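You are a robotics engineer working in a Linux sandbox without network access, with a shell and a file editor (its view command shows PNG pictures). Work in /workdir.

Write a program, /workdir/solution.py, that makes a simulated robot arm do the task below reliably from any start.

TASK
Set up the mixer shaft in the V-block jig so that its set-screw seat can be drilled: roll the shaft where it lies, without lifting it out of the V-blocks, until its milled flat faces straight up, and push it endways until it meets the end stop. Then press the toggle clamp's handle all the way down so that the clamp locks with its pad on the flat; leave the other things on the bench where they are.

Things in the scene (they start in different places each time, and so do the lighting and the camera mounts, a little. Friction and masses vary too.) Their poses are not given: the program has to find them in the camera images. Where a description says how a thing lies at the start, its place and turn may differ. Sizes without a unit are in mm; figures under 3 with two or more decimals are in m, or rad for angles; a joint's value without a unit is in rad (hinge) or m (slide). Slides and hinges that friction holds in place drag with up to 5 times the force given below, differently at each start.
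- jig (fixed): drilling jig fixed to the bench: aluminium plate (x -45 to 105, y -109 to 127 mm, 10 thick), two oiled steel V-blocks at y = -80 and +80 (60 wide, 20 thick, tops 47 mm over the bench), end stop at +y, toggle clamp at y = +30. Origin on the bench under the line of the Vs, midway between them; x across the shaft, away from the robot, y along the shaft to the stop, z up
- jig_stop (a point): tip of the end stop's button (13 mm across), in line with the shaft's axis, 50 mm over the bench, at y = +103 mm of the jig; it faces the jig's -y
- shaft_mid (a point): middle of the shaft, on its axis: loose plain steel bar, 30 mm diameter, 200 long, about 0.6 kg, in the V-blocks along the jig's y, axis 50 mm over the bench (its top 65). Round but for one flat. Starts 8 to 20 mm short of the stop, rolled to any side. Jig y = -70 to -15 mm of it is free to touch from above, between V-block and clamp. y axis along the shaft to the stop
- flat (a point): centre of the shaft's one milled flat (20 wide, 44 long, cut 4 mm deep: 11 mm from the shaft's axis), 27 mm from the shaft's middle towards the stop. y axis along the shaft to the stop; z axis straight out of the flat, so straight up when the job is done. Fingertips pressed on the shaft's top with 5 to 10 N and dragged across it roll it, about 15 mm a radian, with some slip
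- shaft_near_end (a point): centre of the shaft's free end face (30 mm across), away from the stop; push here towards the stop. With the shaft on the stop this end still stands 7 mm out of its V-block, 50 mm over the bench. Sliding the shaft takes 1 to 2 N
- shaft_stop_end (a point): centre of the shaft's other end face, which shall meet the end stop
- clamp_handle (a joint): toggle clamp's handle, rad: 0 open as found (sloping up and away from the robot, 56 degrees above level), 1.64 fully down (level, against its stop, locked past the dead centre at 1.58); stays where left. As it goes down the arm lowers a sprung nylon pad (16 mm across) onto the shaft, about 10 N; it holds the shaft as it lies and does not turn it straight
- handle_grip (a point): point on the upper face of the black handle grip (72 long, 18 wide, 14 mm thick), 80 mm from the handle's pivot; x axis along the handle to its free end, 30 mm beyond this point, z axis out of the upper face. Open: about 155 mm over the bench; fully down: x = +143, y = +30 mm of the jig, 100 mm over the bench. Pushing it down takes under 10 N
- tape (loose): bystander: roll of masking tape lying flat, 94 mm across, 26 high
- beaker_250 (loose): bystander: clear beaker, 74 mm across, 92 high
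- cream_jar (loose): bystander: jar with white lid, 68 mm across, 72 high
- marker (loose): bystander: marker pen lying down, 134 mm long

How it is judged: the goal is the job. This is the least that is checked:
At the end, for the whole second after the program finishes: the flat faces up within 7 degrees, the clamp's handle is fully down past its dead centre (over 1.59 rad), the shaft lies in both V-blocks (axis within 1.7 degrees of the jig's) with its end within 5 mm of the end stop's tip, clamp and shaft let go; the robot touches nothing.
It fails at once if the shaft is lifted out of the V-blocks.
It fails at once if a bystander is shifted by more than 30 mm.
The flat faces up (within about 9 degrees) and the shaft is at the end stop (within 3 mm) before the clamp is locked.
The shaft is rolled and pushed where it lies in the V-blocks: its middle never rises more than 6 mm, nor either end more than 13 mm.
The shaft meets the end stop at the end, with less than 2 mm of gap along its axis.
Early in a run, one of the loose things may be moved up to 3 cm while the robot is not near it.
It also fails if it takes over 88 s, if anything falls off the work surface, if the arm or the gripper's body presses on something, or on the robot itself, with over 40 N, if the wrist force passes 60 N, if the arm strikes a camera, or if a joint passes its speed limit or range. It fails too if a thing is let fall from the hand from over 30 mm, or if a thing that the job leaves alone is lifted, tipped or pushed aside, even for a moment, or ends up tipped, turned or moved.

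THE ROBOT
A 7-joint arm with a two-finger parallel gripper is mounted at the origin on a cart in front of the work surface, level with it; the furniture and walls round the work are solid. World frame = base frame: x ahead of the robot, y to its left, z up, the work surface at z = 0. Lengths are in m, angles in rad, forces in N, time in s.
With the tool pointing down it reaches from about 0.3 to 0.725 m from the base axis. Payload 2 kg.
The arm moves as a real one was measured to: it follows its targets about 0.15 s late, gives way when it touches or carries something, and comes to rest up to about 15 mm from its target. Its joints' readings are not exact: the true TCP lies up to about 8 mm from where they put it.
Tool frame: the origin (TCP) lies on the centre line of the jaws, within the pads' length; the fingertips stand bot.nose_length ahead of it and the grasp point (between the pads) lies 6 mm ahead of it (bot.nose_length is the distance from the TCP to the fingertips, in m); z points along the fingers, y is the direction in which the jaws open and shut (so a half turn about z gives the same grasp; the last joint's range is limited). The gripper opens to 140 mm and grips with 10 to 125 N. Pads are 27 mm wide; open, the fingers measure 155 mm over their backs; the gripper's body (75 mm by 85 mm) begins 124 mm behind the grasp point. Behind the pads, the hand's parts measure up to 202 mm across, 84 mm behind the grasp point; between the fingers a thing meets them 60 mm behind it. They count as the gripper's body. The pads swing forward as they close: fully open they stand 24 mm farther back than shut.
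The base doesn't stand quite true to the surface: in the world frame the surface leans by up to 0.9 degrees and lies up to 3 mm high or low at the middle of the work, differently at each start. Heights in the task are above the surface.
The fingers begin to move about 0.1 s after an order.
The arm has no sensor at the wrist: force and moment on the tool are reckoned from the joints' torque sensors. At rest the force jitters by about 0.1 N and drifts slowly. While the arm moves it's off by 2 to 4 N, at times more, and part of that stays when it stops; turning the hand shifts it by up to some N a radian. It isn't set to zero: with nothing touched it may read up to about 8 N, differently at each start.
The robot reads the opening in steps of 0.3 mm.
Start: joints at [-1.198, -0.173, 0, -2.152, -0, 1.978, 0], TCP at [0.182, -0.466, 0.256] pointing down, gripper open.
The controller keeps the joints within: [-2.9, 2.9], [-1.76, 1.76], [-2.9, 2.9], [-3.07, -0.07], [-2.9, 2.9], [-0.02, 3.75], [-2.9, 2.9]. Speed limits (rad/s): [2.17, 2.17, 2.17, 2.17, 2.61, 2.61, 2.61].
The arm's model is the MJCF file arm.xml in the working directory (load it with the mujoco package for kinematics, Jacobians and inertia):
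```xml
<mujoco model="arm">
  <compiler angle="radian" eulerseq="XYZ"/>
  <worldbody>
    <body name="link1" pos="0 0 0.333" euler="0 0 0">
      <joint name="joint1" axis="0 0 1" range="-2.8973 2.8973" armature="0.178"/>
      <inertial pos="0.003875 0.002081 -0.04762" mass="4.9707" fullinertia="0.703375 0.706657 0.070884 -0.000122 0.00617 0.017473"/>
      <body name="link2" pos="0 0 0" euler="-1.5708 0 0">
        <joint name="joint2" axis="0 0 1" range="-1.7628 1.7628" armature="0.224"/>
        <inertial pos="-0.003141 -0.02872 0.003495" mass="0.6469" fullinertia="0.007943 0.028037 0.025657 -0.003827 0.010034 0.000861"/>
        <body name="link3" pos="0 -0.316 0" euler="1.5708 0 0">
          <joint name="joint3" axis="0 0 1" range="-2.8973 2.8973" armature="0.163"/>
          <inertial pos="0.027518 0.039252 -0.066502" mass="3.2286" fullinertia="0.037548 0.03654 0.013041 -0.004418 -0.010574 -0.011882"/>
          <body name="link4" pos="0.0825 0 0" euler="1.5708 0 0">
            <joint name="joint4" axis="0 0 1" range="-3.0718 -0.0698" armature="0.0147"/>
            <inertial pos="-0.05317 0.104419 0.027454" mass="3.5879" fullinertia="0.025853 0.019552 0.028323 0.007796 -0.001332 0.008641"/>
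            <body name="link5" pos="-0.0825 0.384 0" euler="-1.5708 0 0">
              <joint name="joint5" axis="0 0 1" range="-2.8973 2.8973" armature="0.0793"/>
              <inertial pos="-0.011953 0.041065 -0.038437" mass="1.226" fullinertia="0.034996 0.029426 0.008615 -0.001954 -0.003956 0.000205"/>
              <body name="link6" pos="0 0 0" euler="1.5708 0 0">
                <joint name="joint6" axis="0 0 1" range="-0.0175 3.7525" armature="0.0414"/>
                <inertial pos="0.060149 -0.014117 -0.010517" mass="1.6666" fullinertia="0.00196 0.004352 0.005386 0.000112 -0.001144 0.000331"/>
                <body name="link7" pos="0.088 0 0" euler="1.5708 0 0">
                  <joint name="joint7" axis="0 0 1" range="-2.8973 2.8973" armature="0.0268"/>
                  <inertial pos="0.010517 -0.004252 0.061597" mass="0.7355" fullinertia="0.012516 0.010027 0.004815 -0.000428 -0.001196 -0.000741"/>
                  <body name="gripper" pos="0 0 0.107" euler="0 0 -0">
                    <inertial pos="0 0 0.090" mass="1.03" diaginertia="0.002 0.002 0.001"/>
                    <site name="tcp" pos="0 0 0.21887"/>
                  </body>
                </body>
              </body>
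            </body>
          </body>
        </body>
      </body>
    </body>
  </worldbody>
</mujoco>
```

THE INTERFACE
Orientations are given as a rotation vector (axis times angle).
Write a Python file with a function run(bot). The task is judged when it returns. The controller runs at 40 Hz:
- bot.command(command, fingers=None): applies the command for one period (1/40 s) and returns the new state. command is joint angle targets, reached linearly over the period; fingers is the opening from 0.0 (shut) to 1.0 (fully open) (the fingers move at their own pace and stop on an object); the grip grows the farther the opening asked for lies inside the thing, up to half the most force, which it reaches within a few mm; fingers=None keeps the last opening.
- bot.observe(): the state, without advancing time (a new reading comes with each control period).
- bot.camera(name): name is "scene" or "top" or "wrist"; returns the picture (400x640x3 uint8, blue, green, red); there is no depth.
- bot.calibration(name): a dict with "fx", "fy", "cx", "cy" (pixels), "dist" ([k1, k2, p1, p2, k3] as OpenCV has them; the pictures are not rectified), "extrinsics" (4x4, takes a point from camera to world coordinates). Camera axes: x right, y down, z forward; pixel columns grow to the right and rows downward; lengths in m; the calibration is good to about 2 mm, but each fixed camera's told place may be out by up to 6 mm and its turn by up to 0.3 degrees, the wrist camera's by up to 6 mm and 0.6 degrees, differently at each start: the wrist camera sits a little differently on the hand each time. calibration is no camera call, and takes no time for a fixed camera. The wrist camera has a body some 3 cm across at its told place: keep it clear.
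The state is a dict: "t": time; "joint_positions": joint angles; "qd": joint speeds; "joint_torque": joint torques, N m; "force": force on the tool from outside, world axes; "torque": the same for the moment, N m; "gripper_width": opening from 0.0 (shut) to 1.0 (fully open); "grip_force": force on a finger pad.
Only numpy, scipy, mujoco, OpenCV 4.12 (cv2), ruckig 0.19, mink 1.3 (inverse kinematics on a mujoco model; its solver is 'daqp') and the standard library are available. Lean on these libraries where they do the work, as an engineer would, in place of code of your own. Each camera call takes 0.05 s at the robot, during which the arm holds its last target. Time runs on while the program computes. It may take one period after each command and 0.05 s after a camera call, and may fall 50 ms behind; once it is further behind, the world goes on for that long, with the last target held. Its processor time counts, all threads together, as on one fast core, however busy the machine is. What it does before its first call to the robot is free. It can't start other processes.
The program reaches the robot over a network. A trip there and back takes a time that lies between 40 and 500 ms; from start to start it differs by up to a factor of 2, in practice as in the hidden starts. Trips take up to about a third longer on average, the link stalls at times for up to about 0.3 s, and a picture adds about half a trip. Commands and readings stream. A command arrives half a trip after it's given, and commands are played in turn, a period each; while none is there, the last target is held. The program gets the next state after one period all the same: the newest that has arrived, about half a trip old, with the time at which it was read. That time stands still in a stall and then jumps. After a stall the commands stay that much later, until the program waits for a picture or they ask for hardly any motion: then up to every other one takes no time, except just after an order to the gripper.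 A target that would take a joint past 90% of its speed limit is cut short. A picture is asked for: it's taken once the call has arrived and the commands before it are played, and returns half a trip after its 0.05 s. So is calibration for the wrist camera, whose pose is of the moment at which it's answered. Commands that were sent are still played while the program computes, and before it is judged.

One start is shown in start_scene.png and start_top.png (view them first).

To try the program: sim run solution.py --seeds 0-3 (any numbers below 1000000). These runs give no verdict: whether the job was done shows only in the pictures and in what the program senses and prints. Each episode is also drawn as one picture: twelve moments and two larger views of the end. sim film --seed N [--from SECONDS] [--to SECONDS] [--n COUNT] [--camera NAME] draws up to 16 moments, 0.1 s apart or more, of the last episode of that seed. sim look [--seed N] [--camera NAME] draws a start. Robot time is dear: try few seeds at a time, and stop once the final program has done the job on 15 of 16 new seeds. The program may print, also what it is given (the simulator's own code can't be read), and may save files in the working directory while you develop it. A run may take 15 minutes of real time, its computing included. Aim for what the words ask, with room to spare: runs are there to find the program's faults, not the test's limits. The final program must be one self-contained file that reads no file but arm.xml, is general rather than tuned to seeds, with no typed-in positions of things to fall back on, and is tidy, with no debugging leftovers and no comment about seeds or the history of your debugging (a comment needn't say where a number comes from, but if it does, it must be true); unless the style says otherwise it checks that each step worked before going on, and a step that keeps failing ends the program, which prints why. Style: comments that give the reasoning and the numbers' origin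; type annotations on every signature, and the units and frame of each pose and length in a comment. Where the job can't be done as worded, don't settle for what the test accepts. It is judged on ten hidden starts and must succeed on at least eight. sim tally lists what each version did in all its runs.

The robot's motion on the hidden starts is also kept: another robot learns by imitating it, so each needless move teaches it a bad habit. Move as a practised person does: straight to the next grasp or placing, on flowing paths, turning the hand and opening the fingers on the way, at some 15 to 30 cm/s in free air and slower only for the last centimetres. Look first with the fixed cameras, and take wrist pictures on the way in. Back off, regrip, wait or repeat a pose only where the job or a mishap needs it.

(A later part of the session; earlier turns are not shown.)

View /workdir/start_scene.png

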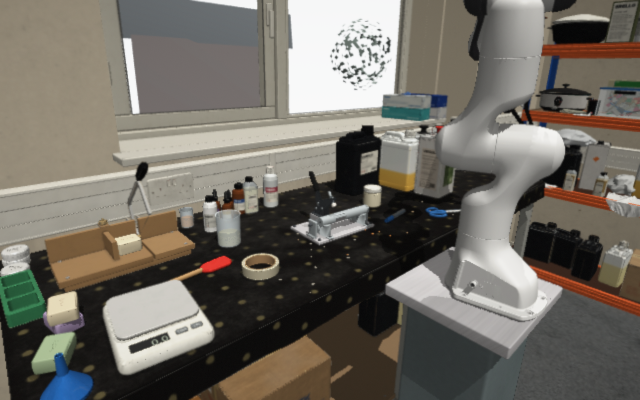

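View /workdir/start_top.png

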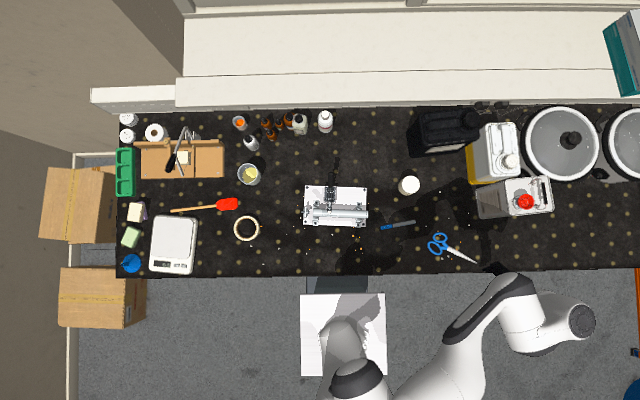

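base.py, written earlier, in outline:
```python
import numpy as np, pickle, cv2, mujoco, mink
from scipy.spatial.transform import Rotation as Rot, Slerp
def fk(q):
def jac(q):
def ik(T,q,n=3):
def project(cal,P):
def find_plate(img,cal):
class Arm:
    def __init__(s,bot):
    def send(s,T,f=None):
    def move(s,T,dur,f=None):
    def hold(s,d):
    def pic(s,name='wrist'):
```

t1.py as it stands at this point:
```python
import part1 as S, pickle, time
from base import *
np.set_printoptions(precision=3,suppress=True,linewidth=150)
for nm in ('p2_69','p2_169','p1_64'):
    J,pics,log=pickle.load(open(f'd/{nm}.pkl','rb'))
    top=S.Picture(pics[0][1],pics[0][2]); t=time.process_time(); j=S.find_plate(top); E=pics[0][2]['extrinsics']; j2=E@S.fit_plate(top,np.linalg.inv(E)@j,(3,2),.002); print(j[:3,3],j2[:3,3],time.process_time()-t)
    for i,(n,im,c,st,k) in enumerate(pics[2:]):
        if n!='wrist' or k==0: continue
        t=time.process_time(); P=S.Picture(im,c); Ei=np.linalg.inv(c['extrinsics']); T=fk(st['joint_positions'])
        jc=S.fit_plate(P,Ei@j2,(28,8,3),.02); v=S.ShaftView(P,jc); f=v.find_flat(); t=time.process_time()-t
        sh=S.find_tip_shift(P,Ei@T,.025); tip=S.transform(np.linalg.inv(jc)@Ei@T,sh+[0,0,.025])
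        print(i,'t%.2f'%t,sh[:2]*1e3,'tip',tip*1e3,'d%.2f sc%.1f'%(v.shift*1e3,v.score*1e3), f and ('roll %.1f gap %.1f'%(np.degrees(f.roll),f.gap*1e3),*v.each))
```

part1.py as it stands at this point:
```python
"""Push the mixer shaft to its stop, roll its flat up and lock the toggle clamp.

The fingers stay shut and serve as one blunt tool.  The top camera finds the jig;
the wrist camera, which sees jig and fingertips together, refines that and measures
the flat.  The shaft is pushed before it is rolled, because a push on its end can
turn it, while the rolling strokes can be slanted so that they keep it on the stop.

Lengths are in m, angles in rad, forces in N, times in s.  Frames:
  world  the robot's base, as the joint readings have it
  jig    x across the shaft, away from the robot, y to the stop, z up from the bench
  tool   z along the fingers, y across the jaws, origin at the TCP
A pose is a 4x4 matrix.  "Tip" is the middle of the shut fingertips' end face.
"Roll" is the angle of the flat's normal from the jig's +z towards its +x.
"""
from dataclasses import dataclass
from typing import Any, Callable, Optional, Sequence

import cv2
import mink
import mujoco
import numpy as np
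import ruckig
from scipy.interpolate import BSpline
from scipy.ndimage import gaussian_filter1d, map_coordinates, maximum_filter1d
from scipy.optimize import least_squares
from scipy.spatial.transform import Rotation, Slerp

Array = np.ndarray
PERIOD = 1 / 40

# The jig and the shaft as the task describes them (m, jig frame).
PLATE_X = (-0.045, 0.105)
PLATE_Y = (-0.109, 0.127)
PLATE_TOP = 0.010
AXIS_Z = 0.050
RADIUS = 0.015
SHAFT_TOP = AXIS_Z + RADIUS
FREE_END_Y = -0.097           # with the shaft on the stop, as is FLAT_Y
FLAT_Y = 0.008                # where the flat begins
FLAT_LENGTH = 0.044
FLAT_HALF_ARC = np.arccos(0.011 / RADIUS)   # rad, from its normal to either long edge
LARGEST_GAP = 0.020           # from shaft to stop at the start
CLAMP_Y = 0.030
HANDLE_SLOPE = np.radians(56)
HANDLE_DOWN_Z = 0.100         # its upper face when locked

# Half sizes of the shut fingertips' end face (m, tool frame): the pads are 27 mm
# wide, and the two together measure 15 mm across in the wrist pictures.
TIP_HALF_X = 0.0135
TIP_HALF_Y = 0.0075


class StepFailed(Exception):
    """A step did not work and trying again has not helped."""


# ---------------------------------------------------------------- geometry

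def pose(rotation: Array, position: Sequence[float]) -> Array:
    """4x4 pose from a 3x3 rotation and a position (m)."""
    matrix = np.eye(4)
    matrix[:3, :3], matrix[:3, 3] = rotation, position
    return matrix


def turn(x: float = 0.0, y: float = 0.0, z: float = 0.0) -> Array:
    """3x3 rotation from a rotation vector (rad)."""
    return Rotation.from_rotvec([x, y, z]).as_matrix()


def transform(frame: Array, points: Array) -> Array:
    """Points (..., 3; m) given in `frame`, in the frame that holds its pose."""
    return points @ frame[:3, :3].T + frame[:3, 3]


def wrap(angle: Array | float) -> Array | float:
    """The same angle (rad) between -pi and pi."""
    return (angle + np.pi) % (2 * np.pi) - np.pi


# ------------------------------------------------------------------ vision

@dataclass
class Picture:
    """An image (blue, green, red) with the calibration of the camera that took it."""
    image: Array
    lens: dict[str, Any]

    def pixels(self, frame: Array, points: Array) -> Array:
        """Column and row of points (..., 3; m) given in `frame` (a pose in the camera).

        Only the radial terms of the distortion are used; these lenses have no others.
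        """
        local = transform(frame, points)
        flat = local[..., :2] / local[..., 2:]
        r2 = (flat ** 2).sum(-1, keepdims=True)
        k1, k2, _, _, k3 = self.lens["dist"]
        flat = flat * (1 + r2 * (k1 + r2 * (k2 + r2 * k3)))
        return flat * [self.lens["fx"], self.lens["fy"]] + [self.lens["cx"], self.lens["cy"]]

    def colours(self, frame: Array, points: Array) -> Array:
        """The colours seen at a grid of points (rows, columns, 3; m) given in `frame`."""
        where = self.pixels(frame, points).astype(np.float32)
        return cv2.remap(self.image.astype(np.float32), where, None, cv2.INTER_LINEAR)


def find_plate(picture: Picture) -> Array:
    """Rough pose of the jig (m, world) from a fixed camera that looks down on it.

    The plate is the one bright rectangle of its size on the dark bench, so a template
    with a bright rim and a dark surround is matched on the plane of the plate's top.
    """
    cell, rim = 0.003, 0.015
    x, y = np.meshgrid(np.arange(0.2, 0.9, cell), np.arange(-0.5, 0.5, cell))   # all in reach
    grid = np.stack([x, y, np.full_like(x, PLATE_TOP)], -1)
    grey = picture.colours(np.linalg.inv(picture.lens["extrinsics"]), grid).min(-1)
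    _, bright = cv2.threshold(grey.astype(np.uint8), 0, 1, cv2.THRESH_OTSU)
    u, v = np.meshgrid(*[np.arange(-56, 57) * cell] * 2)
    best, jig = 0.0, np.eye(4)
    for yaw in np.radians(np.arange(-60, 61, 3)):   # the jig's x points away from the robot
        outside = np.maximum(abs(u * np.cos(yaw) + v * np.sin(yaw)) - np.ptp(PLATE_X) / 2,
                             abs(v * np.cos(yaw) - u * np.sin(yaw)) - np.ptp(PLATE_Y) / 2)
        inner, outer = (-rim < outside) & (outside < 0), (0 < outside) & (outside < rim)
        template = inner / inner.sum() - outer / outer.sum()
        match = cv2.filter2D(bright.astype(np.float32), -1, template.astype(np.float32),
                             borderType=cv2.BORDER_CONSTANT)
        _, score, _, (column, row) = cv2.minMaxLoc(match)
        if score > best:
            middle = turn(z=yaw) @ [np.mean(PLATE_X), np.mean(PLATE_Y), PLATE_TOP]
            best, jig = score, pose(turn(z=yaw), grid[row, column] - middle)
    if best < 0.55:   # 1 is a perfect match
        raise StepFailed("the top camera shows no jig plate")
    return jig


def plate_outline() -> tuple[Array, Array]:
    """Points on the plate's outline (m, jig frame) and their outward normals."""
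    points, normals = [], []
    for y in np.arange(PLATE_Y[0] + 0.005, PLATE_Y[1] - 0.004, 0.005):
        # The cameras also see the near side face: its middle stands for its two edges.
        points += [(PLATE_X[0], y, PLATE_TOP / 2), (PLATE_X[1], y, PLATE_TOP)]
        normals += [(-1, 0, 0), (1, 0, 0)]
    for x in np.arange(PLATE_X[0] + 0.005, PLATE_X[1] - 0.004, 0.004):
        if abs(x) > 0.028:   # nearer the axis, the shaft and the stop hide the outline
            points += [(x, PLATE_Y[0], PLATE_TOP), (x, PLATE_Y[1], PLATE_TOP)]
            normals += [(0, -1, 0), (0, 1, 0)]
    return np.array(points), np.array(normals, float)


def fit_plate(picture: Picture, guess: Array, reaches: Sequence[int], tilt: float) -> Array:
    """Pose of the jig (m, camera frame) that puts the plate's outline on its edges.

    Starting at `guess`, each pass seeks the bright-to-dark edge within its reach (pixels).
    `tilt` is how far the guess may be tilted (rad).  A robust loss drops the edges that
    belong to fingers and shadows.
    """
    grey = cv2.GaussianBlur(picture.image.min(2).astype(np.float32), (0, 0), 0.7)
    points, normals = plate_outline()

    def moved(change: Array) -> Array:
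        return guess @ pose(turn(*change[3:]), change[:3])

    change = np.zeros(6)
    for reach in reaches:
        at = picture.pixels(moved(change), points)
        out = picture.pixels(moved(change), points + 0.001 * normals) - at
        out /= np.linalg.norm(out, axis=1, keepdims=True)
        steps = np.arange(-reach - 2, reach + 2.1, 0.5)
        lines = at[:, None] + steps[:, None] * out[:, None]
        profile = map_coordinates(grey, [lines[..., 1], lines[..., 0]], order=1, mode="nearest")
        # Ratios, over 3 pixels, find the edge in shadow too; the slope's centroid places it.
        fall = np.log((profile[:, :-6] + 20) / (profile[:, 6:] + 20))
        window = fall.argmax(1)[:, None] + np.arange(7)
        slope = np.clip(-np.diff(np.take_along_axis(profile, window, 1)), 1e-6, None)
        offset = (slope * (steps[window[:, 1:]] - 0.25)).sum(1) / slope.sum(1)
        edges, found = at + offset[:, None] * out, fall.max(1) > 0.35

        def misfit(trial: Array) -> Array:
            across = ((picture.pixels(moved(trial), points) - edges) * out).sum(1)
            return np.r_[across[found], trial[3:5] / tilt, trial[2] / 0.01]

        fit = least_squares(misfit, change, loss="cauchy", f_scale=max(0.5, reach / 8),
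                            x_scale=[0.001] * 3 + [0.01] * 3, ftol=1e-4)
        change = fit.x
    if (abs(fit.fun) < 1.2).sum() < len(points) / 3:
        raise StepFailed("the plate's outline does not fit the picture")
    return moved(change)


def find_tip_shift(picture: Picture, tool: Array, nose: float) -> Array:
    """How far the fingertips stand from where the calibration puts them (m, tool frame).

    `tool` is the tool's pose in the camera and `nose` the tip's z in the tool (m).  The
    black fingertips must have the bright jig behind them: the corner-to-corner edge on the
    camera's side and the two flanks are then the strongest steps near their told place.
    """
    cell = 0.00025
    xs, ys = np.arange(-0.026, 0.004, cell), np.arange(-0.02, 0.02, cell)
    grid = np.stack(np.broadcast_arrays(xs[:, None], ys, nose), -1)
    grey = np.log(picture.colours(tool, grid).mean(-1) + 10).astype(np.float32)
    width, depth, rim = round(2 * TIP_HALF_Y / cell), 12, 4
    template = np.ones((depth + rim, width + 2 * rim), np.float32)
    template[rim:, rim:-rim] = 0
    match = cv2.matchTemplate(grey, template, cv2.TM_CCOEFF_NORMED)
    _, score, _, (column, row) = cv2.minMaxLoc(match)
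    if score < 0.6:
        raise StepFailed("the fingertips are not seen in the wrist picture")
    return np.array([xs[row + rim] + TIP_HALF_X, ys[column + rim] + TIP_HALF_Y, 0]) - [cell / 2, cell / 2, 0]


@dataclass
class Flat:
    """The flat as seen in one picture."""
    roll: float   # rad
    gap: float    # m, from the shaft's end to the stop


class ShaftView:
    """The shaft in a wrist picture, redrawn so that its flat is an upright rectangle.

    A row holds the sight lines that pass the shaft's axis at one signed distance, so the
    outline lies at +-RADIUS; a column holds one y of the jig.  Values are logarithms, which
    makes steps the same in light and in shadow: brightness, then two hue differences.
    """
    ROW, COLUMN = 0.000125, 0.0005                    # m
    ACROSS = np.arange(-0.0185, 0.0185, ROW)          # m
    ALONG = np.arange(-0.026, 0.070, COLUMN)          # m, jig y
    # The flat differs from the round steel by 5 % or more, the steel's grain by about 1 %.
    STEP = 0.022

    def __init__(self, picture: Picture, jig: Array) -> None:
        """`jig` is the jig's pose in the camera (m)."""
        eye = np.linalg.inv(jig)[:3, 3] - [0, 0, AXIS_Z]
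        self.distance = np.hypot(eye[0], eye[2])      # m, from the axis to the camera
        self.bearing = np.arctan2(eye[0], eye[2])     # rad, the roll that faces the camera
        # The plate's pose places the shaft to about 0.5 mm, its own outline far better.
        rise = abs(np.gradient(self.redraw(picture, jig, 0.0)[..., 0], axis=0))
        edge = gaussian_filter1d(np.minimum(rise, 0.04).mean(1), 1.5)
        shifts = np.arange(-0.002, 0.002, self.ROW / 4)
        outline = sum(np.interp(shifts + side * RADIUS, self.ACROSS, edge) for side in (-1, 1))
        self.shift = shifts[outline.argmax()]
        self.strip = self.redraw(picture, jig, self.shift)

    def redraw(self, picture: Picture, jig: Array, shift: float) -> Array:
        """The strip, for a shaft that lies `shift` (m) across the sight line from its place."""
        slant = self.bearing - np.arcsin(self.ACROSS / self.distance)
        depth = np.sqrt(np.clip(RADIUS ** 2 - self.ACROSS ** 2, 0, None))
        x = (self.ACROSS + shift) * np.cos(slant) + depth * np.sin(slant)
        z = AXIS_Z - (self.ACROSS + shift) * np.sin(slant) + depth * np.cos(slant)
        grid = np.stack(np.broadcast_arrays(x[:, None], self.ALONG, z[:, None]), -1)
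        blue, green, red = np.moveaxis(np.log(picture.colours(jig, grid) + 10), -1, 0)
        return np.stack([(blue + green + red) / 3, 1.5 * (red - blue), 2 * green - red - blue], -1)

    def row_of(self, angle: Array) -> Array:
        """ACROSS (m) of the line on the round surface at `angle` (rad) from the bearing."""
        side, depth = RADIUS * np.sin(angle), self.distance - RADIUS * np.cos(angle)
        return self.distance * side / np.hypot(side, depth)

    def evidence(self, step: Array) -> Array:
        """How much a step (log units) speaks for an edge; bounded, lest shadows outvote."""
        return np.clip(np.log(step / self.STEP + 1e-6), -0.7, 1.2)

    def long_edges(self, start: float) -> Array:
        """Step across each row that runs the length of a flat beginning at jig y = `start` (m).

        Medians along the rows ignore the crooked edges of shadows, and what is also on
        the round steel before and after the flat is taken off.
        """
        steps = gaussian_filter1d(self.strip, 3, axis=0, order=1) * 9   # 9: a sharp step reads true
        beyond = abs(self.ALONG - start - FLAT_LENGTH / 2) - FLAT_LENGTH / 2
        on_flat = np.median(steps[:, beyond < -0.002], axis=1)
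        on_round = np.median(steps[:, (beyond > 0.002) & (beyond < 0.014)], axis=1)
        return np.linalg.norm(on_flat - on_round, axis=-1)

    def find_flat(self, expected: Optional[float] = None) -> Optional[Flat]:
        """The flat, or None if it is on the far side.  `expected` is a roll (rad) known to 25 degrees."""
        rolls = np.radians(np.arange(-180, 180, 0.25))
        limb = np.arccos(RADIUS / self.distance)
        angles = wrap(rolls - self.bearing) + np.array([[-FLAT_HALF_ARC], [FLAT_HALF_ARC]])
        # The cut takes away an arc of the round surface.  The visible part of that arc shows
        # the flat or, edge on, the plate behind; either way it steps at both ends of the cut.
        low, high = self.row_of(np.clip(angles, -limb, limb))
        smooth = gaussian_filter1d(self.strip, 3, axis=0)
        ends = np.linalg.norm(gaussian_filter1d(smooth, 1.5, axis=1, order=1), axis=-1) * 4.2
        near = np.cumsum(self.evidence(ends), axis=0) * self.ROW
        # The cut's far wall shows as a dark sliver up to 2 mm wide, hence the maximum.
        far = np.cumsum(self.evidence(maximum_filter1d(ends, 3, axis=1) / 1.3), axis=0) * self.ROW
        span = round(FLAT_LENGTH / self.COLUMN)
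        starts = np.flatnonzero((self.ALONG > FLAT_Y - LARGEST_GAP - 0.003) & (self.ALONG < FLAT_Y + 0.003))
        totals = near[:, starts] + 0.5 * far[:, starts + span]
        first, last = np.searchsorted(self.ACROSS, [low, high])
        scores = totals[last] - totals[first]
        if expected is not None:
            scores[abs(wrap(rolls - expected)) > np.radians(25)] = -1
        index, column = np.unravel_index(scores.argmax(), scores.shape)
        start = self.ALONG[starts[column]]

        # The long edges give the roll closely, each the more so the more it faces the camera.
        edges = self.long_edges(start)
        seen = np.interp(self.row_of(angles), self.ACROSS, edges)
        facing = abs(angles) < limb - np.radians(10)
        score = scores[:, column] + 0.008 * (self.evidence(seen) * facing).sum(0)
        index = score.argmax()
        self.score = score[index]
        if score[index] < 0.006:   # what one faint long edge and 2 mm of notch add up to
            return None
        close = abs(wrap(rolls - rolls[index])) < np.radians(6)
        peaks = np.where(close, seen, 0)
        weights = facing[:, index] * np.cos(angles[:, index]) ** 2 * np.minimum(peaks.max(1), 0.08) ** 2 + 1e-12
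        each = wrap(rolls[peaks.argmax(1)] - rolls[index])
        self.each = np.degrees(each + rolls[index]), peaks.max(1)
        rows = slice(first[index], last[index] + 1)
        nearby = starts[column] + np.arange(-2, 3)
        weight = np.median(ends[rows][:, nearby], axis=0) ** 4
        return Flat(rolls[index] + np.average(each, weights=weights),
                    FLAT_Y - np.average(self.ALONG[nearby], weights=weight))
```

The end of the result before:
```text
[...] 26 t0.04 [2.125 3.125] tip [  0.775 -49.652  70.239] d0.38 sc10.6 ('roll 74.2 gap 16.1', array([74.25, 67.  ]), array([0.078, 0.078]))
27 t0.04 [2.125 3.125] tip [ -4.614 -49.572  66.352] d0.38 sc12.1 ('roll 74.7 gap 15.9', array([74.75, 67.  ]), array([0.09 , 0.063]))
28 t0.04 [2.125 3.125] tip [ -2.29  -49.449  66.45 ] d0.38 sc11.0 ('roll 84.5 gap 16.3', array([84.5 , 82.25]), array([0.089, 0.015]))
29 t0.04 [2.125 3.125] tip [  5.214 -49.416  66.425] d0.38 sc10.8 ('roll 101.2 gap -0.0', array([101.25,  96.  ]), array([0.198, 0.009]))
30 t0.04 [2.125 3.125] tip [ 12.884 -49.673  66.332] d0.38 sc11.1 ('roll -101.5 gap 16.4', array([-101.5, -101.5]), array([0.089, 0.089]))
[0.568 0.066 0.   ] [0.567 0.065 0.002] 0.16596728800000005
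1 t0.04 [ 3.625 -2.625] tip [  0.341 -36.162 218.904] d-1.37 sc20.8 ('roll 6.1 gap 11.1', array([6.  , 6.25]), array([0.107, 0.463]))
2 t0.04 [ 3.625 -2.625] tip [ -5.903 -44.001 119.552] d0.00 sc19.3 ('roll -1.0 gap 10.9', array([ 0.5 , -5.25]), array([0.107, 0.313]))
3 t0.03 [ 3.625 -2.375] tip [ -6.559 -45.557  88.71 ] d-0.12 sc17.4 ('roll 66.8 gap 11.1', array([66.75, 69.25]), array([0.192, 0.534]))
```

```bash
cd /workdir; cat > t2.py <<'E'
import part1 as S, pickle, time
from base import *
from scipy.ndimage import *
ims=[]
for nm in ('p2_69','p2_169'):
    J,pics,log=pickle.load(open(f'd/{nm}.pkl','rb'))
    for i,(n,im,c,st,k) in enumerate(pics[2:]):
        if i not in (1,3,4,5,8,9,10,14,15,19,20,24): continue
        P=S.Picture(im,c); Ei=np.linalg.inv(c['extrinsics'])
        jc=S.fit_plate(P,Ei@J,(8,3),.02); v=S.ShaftView(P,jc)
        s=median_filter(v.strip[::2],(15,1,1))
        ends=np.linalg.norm(gaussian_filter1d(s,1.5,axis=1,order=1),axis=-1)*4.2
        side=np.linalg.norm(gaussian_filter(s,(1.5,2,0),order=(1,0,0)),axis=-1)*4.5
        a=np.clip((np.exp(v.strip[::2,:,0])-80)*1.6,0,255)
        o=cv2.vconcat([np.dstack([a]*3).astype(np.uint8),np.dstack([0*a,side*2000,ends*2000]).clip(0,255).astype(np.uint8)]); cv2.putText(o,str(i),(2,12),0,.4,(255,0,0)); ims.append(o)
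cv2.imwrite('z.png',cv2.resize(cv2.vconcat([cv2.hconcat(ims[i:i+6]) for i in range(0,24,6)]),None,fx=1.6,fy=1.2))
E
python t2.py
```

View /workdir/z.png

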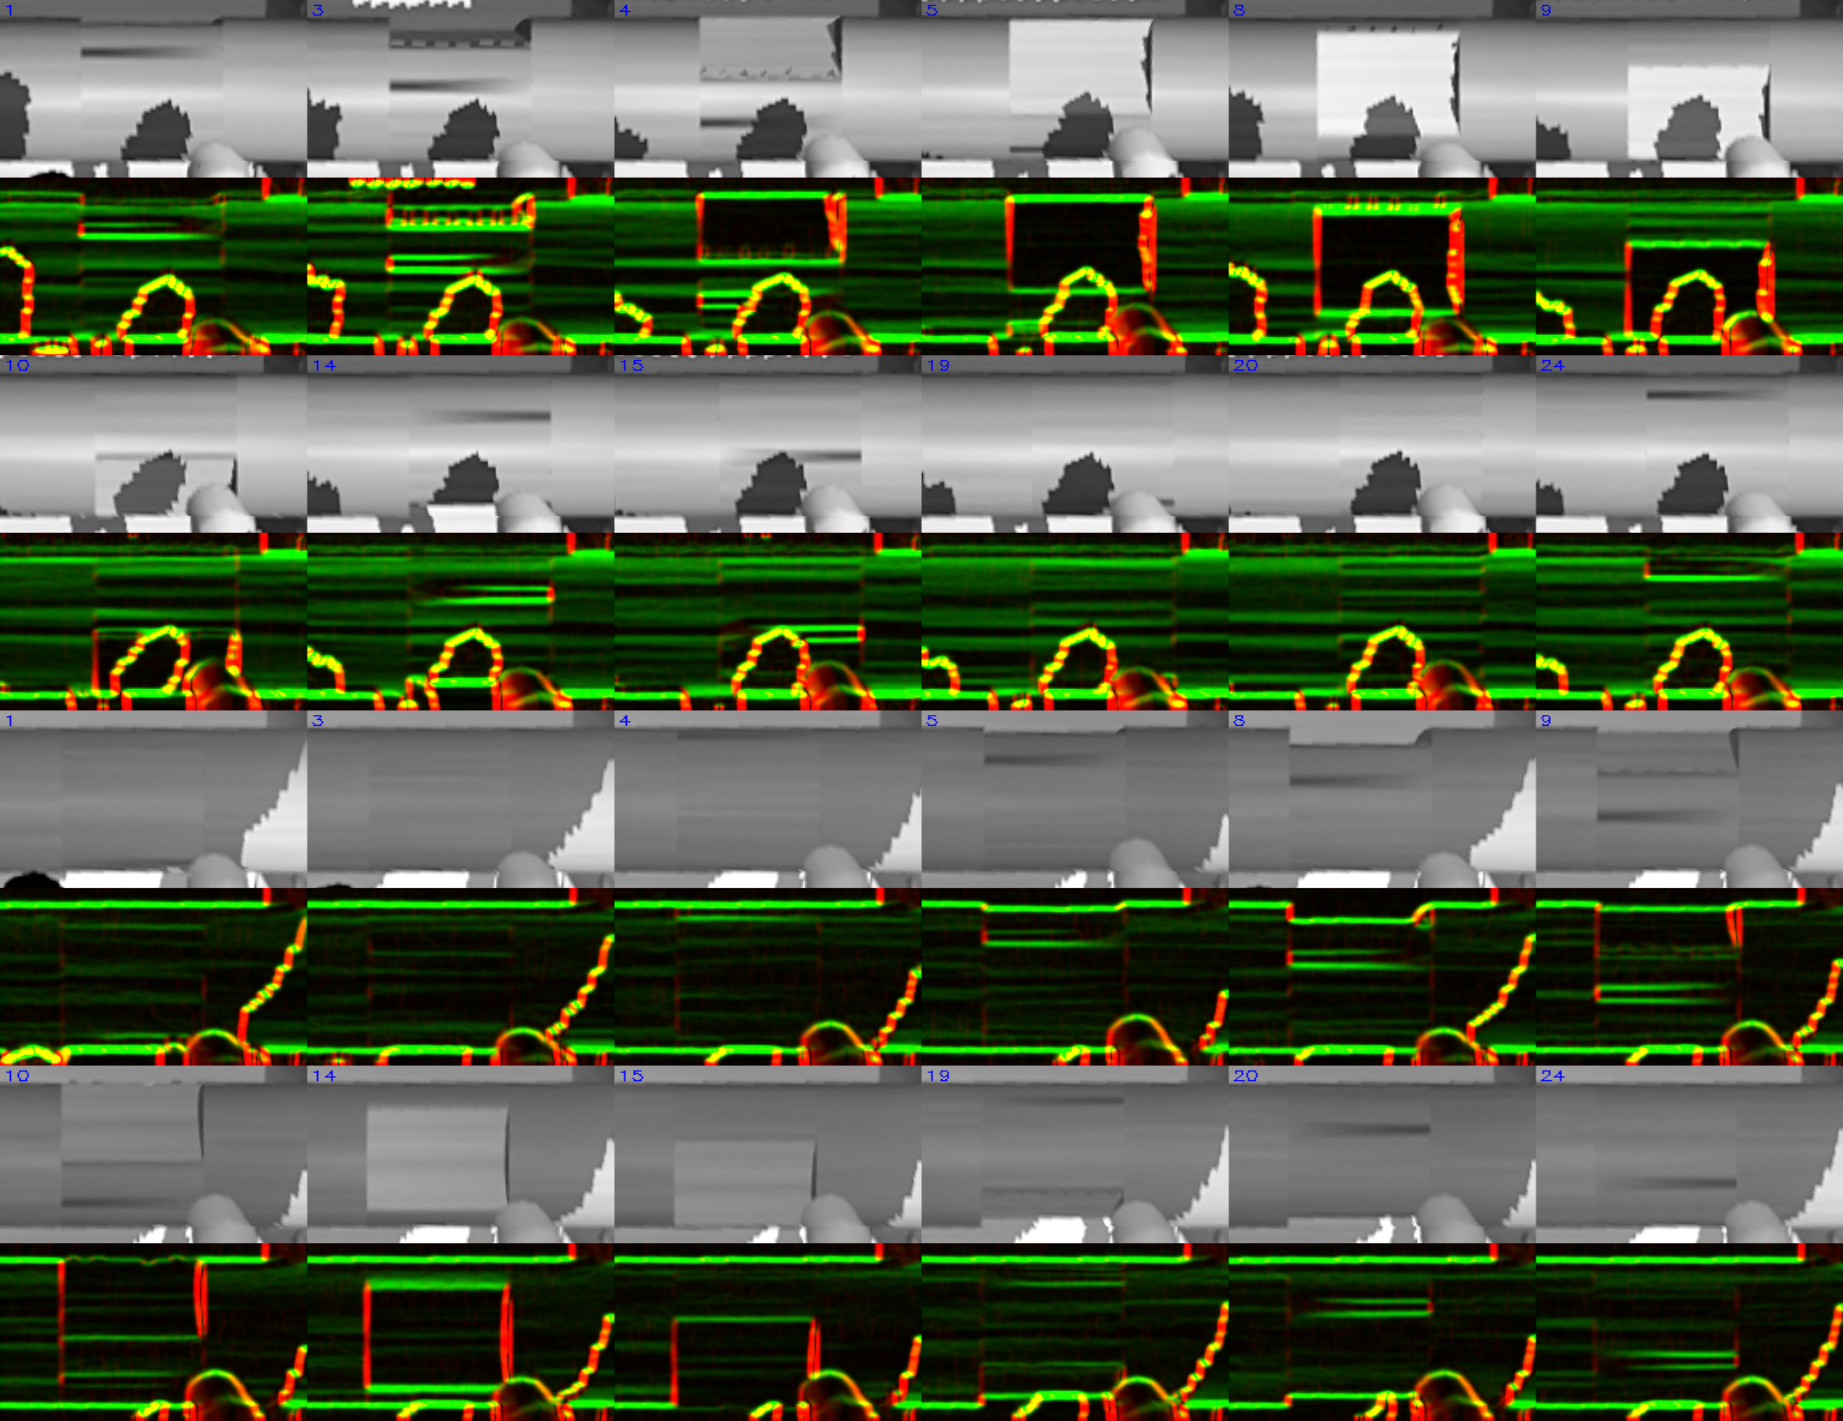

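```bash
cd /workdir; python - <<'E'
s=open('part1.py').read()
i=s.index('@dataclass\nclass Flat')
s=s[:i]+'''class ShaftView:
    """The shaft in a wrist picture, redrawn so that its flat is an upright rectangle.

    A row holds the sight lines that pass the shaft's axis at one signed distance, so the
    outline lies at +-RADIUS; a column holds one y of the jig.  Values are logarithms, which
    makes steps the same in light and in shadow: brightness, then two hue differences.
    """
    ROW, COLUMN = 0.000125, 0.0005                    # m
    ACROSS = np.arange(-0.0185, 0.0185, ROW)          # m
    ALONG = np.arange(-0.026, 0.110, COLUMN)          # m, jig y

    def __init__(self, picture: Picture, jig: Array) -> None:
        """`jig` is the jig's pose in the camera (m)."""
        eye = np.linalg.inv(jig)[:3, 3] - [0, 0, AXIS_Z]
        self.distance = np.hypot(eye[0], eye[2])      # m, from the axis to the camera
        self.bearing = np.arctan2(eye[0], eye[2])     # rad, the roll that faces the camera
        # The plate's pose places the shaft to about 0.5 mm, its own outline far better.
        rise = abs(np.gradient(self.redraw(picture, jig, 0.0)[:, self.ALONG < 0.08, 0], axis=0))
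        edge = gaussian_filter1d(np.minimum(rise, 0.04).mean(1), 1.5)
        shifts = np.arange(-0.0015, 0.0015, self.ROW / 4)
        outline = sum(np.interp(shifts + side * RADIUS, self.ACROSS, edge) for side in (-1, 1))
        self.shift = shifts[outline.argmax()]
        self.strip = self.redraw(picture, jig, self.shift)
        self.gap = self.find_gap()

    def redraw(self, picture: Picture, jig: Array, shift: float) -> Array:
        """The strip, for a shaft that lies `shift` (m) across the sight line from its place."""
        slant = self.bearing - np.arcsin(self.ACROSS / self.distance)
        depth = np.sqrt(np.clip(RADIUS ** 2 - self.ACROSS ** 2, 0, None))
        x = (self.ACROSS + shift) * np.cos(slant) + depth * np.sin(slant)
        z = AXIS_Z - (self.ACROSS + shift) * np.sin(slant) + depth * np.cos(slant)
        grid = np.stack(np.broadcast_arrays(x[:, None], self.ALONG, z[:, None]), -1)
        blue, green, red = np.moveaxis(np.log(picture.colours(jig, grid) + 10), -1, 0)
        return np.stack([(blue + green + red) / 3, 1.5 * (red - blue), 2 * green - red - blue], -1)

    @staticmethod
    def steps(strip: Array, axis: int, blur: float) -> Array:
        """Height of the steps along an axis, smoothed over `blur` cells."""
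        return gaussian_filter1d(strip, blur, axis=axis, order=1) * blur * np.sqrt(2 * np.pi)

    @staticmethod
    def evidence(step: Array) -> Array:
        """How much a step speaks for an edge of the flat; bounded, lest shadows outvote.

        In the wrist pictures the flat differs from the round steel by 5 % or more when it
        faces the camera, the steel's grain by 1 to 2 %.
        """
        return np.clip(np.log(step / 0.025 + 1e-6), -0.7, 1.0)

    def row_of(self, angle: Array) -> Array:
        """ACROSS (m) of the line on the round surface at `angle` (rad) from the bearing."""
        side, depth = RADIUS * np.sin(angle), self.distance - RADIUS * np.cos(angle)
        return self.distance * side / np.hypot(side, depth)

    def find_gap(self) -> float:
        """Gap (m) to the stop: the shaft ends at the first step that crosses it straight."""
        rows = abs(self.ACROSS) < RADIUS - 0.002
        size = np.linalg.norm(self.steps(self.strip[rows], 1, 1.2), axis=-1)
        straight = np.percentile(size, 30, axis=0)
        straight[self.ALONG < STOP_Y - LARGEST_GAP - 0.004] = 0
        peaks, _ = find_peaks(straight, height=max(0.03, 0.25 * straight.max()))
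        self.dbg = [(round(STOP_Y * 1e3 - self.ALONG[p] * 1e3, 1), round(float(straight[p]), 2)) for p in peaks]
        if not len(peaks):
            raise StepFailed("the shaft's end is not seen in the wrist picture")
        around = slice(peaks[0] - 2, peaks[0] + 3)
        return STOP_Y - np.average(self.ALONG[around], weights=straight[around] ** 2)

    def long_edges(self, strip: Array) -> Array:
        """For each row, the step across it that runs the length of the flat and no farther.

        Medians along the rows ignore the crooked edges of shadows.
        """
        steps = self.steps(strip, 0, 3)
        beyond = abs(self.ALONG + self.gap - FLAT_Y - FLAT_LENGTH / 2) - FLAT_LENGTH / 2
        on_flat = np.median(steps[:, beyond < -0.002], axis=1)
        on_round = np.median(steps[:, (beyond > 0.002) & (beyond < 0.014)], axis=1)
        return np.linalg.norm(on_flat - on_round, axis=-1)

    def find_roll(self, expected: Optional[float] = None) -> Optional[float]:
        """The roll (rad), or None if the flat is not seen.  `expected` limits the search."""
        rolls = np.radians(np.arange(-180, 180, 0.25))
        limb = np.arccos(RADIUS / self.distance)
        angles = wrap(rolls - self.bearing) + np.array([[-FLAT_HALF_ARC], [FLAT_HALF_ARC]])
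        facing = abs(angles) < limb - np.radians(15)

        # Thin dark streaks on the steel would pass for edges: close them over (4 mm).
        clean, inside = self.strip.copy(), abs(self.ACROSS) < RADIUS - 0.0007
        clean[inside, :, 0] = grey_closing(clean[inside, :, 0], size=(33, 1), mode="nearest")

        # The cut takes away an arc of the round surface.  The visible part of that arc shows
        # the flat or, edge on, the plate behind; either way it steps at both ends of the cut.
        ends = np.linalg.norm(self.steps(gaussian_filter1d(clean, 3, axis=0), 1, 1.5), axis=-1)
        start = np.searchsorted(self.ALONG, FLAT_Y - self.gap) + np.arange(-3, 4)
        near = ends[:, start]
        # The cut's far wall shows as a dark sliver up to 2 mm wide, hence the maximum.
        far = maximum_filter1d(ends, 3, axis=1)[:, start + round(FLAT_LENGTH / self.COLUMN) - 1]
        totals = np.cumsum(self.evidence(near) + 0.5 * self.evidence(far / 1.5), axis=0) * self.ROW
        first, last = np.searchsorted(self.ACROSS, self.row_of(np.clip(angles, -limb, limb)))
        score = (totals[last] - totals[first]).max(1)
        # A long edge counts as much as 5 mm of an end.
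        seen = np.interp(self.row_of(angles), self.ACROSS, self.long_edges(clean))
        score += 0.005 * (self.evidence(seen) * facing).sum(0)
        if expected is not None:
            score[abs(wrap(rolls - expected)) > np.radians(30)] = 0
        best = score.argmax()
        self.score = score[best]
        self.each = ()
        if score[best] < 0.005:
            return None

        # The long edges give the roll closely, each the better the more it faces the camera.
        seen = np.interp(self.row_of(angles), self.ACROSS, self.long_edges(self.strip))
        seen[:, abs(wrap(rolls - rolls[best])) > np.radians(4)] = 0
        weights = (facing[:, best] * np.cos(angles[:, best]) ** 2 * np.minimum(seen.max(1), 0.06)) ** 2
        each = wrap(rolls[seen.argmax(1)] - rolls[best])
        self.each = np.degrees(each + rolls[best]), seen.max(1), weights / (weights.sum() + 1e-12)
        return rolls[best] + each @ weights / (weights.sum() + 1e-9)
'''
s=s.replace("import gaussian_filter1d, map","import gaussian_filter1d, grey_closing, map").replace("from scipy.spatial","from scipy.signal import find_peaks\nfrom scipy.spatial")
s=s.replace("FREE_END_Y =","STOP_Y = 0.103\nFREE_END_Y =")
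open('part1.py','w').write(s)
s=open('t1.py').read()
s=s.replace("f=v.find_flat()","f=v.find_roll()")
s=s[:s.index("        print(i,")]+"        print(i,'x %.1f'%(tip[0]*1e3),'d%.2f sc%.1f gap %.1f'%(v.shift*1e3,v.score*1e3,v.gap*1e3),np.array(v.dbg).ravel(), f and '%.1f'%np.degrees(f),*v.each)\n"
open('t1.py','w').write(s)
E
python t1.py
```

```text
[0.544 0.071 0.   ] [0.544 0.069 0.005] 0.166056137
0 x -0.6 d0.25 sc6.2 gap 9.0 [9.   0.44] -124.7 [-120.   -124.75] [0.133 0.133] [0. 1.]
1 x -8.7 d0.38 sc6.5 gap 9.1 [9.   0.43] -126.2 [-127.5  -126.25] [0.145 0.217] [0. 1.]
2 x -9.5 d0.38 sc6.5 gap 8.8 [8.5  0.46] -124.5 [-120.75 -124.5 ] [0.156 0.21 ] [0. 1.]
3 x -2.9 d0.38 sc14.5 gap 8.6 [8.5  0.51] -92.0 [-94. -92.] [0.17  0.195] [0. 1.]
4 x 4.8 d0.38 sc24.5 gap 7.8 [8.   0.52] -63.5 [-59.5 -63.5] [0.275 0.113] [0. 1.]
5 x 13.0 d0.63 sc36.0 gap 6.9 [7.   0.54] -38.1 [-42.25 -38.  ] [0.272 0.092] [0.028 0.972]
6 x -0.0 d0.38 sc38.2 gap 6.9 [7.   0.52] -35.4 [-38.5  -35.25] [0.275 0.082] [0.061 0.939]
7 x -6.2 d0.38 sc37.8 gap 7.0 [7.   0.56] -35.7 [-38.25 -35.5 ] [0.263 0.09 ] [0.065 0.935]
8 x -2.9 d0.38 sc41.8 gap 6.6 [6.5  0.57] -23.0 [-24.75 -22.25] [0.197 0.111] [0.307 0.693]
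9 x 5.0 d0.25 sc35.2 gap 5.7 [5.5  0.54] 9.5 [ 9.5 11.5] [0.104 0.065] [0.98 0.02]
10 x 13.2 d0.25 sc21.3 gap 4.6 [4.5  0.52] 35.2 [35.25 29.5 ] [0.127 0.148] [1. 0.]
11 x 0.7 d0.38 sc19.3 gap 4.7 [4.5  0.53] 36.2 [36.25 37.75] [0.112 0.227] [1. 0.]
12 x -5.5 d0.25 sc17.9 gap 4.5 [4.5  0.53] 36.7 [36.75 36.5 ] [0.105 0.196] [1. 0.]
13 x -2.6 d0.38 sc11.0 gap 4.0 [4.   0.53] 52.2 [52.25 47.  ] [0.104 0.17 ] [1. 0.]
14 x 5.3 d0.38 sc8.8 gap 2.5 [2.5  0.47] 81.2 [81.25 78.75] [0.469 0.023] [1. 0.]
15 x 13.7 d0.25 sc5.1 gap 1.5 [1.5  0.49] 95.7 [95.75 88.25] [0.169 0.023] [1. 0.]
16 x 1.8 d0.38 sc5.0 gap 1.6 [1.5  0.48] 93.7 [93.75 86.25] [0.177 0.012] [1. 0.]
17 x -4.9 d0.38 sc5.7 gap 1.4 [1.5  0.48] 92.7 [92.75 86.5 ] [0.251 0.009] [1. 0.]
18 x -2.3 d0.38 sc4.9 gap 0.8 [1.   0.43] None
19 x 5.5 d0.38 sc4.9 gap -0.1 [-0.    0.46] None
20 x 14.1 d0.25 sc5.1 gap -0.2 [-0.    0.44] 99.5 [99.5  94.75] [0.305 0.022] [1. 0.]
21 x 1.5 d0.38 sc4.9 gap 0.1 [-0.    0.49] None
22 x -4.7 d0.25 sc5.4 gap 0.0 [-0.    0.46] 96.0 [96.  94.5] [0.272 0.033] [1. 0.]
23 x -2.5 d0.38 sc5.1 gap -0.1 [-0.    0.46] 97.7 [97.75 93.75] [0.331 0.012] [1. 0.]
24 x 5.6 d0.38 sc5.3 gap -0.1 [-0.    0.45] -128.8 [-128.5  -128.75] [0.013 0.088] [0. 1.]
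25 x 14.4 d0.25 sc12.6 gap -0.0 [-0.    0.46] -96.0 [-91.5 -96. ] [0.062 0.161] [0. 1.]
26 x 1.6 d0.50 sc13.4 gap -0.1 [-0.    0.48] -95.5 [-97.25 -95.5 ] [0.159 0.184] [0. 1.]
27 x -4.6 d0.38 sc14.1 gap -0.0 [-0.    0.46] -94.5 [-96.75 -94.5 ] [0.145 0.177] [0. 1.]
28 x -2.3 d0.50 sc17.0 gap -0.1 [-0.    0.44] -87.2 [-85.   -87.25] [0.152 0.183] [0. 1.]
29 x 5.7 d0.25 sc26.8 gap -0.1 [-0.    0.44] -56.2 [-58.75 -56.25] [0.331 0.132] [0. 1.]
30 x 14.1 d0.25 sc37.1 gap -0.1 [-0.    0.45] -28.1 [-30.5  -27.75] [0.249 0.111] [0.127 0.873]
[0.398 0.171 0.   ] [0.4   0.169 0.002] 0.16221914400000026
0 x -8.3 d0.38 sc4.8 gap 14.3 [14.5   0.15 11.    0.15 -3.    0.07] None
1 x -10.0 d0.25 sc5.6 gap 14.7 [14.5   0.14 -1.5   0.05] 95.0 [95.   88.25] [0.241 0.015] [1. 0.]
2 x -10.3 d0.50 sc6.6 gap 14.4 [14.    0.14 -1.5   0.05] 91.0 [91.   84.25] [0.111 0.016] [1. 0.]
3 x -4.7 d0.38 sc4.8 gap 14.7 [14.5   0.15 -1.    0.05 -3.    0.04] None
4 x 2.5 d0.38 sc0.0 gap 14.6 [14.5  0.2] None
5 x 10.0 d0.38 sc6.6 gap 14.7 [14.5   0.28] -123.0 [-121.5 -123. ] [0.072 0.213] [0. 1.]
6 x -1.6 d0.38 sc7.1 gap 14.7 [14.5   0.13 -1.5   0.04 -2.5   0.04] -121.7 [-118.75 -121.75] [0.067 0.25 ] [0. 1.]
7 x -7.0 d0.50 sc7.2 gap 15.0 [15.    0.14 -1.5   0.05] -121.7 [-120.5  -121.75] [0.067 0.249] [0. 1.]
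8 x -4.1 d0.38 sc10.2 gap 14.9 [14.5   0.15 -1.5   0.04] -109.0 [-103. -109.] [0.151 0.218] [0. 1.]
9 x 3.5 d0.38 sc12.3 gap 15.1 [15.    0.18] -80.7 [-82.   -80.75] [0.144 0.07 ] [0. 1.]
10 x 10.7 d0.25 sc26.6 gap 15.0 [15.    0.24] -52.5 [-57.  -52.5] [0.169 0.085] [0. 1.]
11 x -0.9 d0.25 sc28.7 gap 15.1 [15.    0.13 -1.5   0.04] -50.5 [-50.  -50.5] [0.181 0.08 ] [0. 1.]
12 x -6.2 d0.50 sc28.2 gap 15.2 [15.    0.13 -1.5   0.04 -3.    0.04] -50.8 [-51.   -50.75] [0.181 0.078] [0. 1.]
13 x -3.6 d0.38 sc38.4 gap 15.3 [15.    0.14 -1.5   0.05 -3.    0.04] -39.8 [-40.25 -39.75] [0.111 0.086] [0.035 0.965]
14 x 3.7 d0.38 sc41.7 gap 15.3 [15.5   0.14 -1.    0.04 -2.5   0.04] -10.8 [-10.75 -11.  ] [0.079 0.123] [0.602 0.398]
15 x 11.1 d0.25 sc26.5 gap 15.2 [15.    0.24 -3.    0.06] 18.3 [18.25 19.  ] [0.064 0.128] [1. 0.]
16 x -0.1 d0.38 sc25.1 gap 15.5 [15.5   0.12 -1.5   0.04 -3.    0.04] 20.0 [20.   24.25] [0.057 0.131] [1. 0.]
17 x -5.5 d0.50 sc25.5 gap 15.7 [15.5   0.12 -1.5   0.05 -3.    0.04] 20.0 [20. 24.] [0.059 0.134] [1. 0.]
18 x -3.2 d0.38 sc18.8 gap 15.7 [15.5   0.12 -1.5   0.04 -3.5   0.03] 30.0 [30.   33.75] [0.063 0.171] [1. 0.]
19 x 4.1 d0.38 sc7.3 gap 15.6 [15.5   0.14 -1.5   0.04] 86.2 [86.25 86.25] [0.13  0.047] [1. 0.]
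20 x 11.3 d0.25 sc7.2 gap 15.7 [15.5   0.18 -2.    0.06] 86.7 [86.75 85.75] [0.203 0.013] [1. 0.]
21 x 0.2 d0.38 sc7.7 gap 15.8 [16.    0.11 -1.5   0.04] 84.7 [84.75 83.5 ] [0.36  0.006] [1. 0.]
22 x -5.2 d0.38 sc7.9 gap 15.9 [16.    0.12 -1.5   0.05] 84.7 [84.75 82.25] [0.381 0.009] [1. 0.]
23 x -2.8 d0.38 sc6.3 gap 15.8 [16.    0.12 -1.5   0.04 -3.    0.04] 91.7 [91.75 85.75] [0.348 0.014] [1. 0.]
24 x 4.6 d0.38 sc2.7 gap 15.9 [16.    0.14 -2.5   0.04] None
25 x 12.3 d0.25 sc2.7 gap 16.1 [16.    0.17 -1.5   0.05] None
26 x 0.8 d0.38 sc4.9 gap 16.3 [16.5   0.12 -1.5   0.05 -3.    0.04] None
27 x -4.6 d0.38 sc4.9 gap 16.2 [16.    0.13 -1.5   0.04] None
28 x -2.3 d0.38 sc5.1 gap 16.1 [16.    0.13 -1.5   0.05 -3.    0.04] 98.2 [98.25 96.  ] [0.287 0.015] [1. 0.]
29 x 5.2 d0.38 sc5.2 gap 16.3 [16.5   0.13 -2.    0.04] 99.0 [99.   93.75] [0.124 0.01 ] [1. 0.]
30 x 12.9 d0.38 sc5.2 gap 16.3 [16.    0.14 -2.    0.05] -101.5 [-101.5 -101.5] [0.072 0.072] [0. 1.]
[0.568 0.066 0.   ] [0.567 0.065 0.002] 0.17337145299999968
1 x 0.3 d-1.38 sc6.3 gap 11.1 [11.    0.2   6.    0.36 -3.5   0.12] 91.8 [91.75 88.5 ] [0.387 0.008] [1. 0.]
2 x -5.9 d0.00 sc9.0 gap 10.2 [10.    0.47] 75.8 [75.75 72.  ] [0.493 0.472] [1. 0.]
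3 x -6.6 d-0.12 sc9.7 gap 11.1 [11.    0.62] 73.5 [73.5  69.25] [0.446 0.446] [1. 0.]
```

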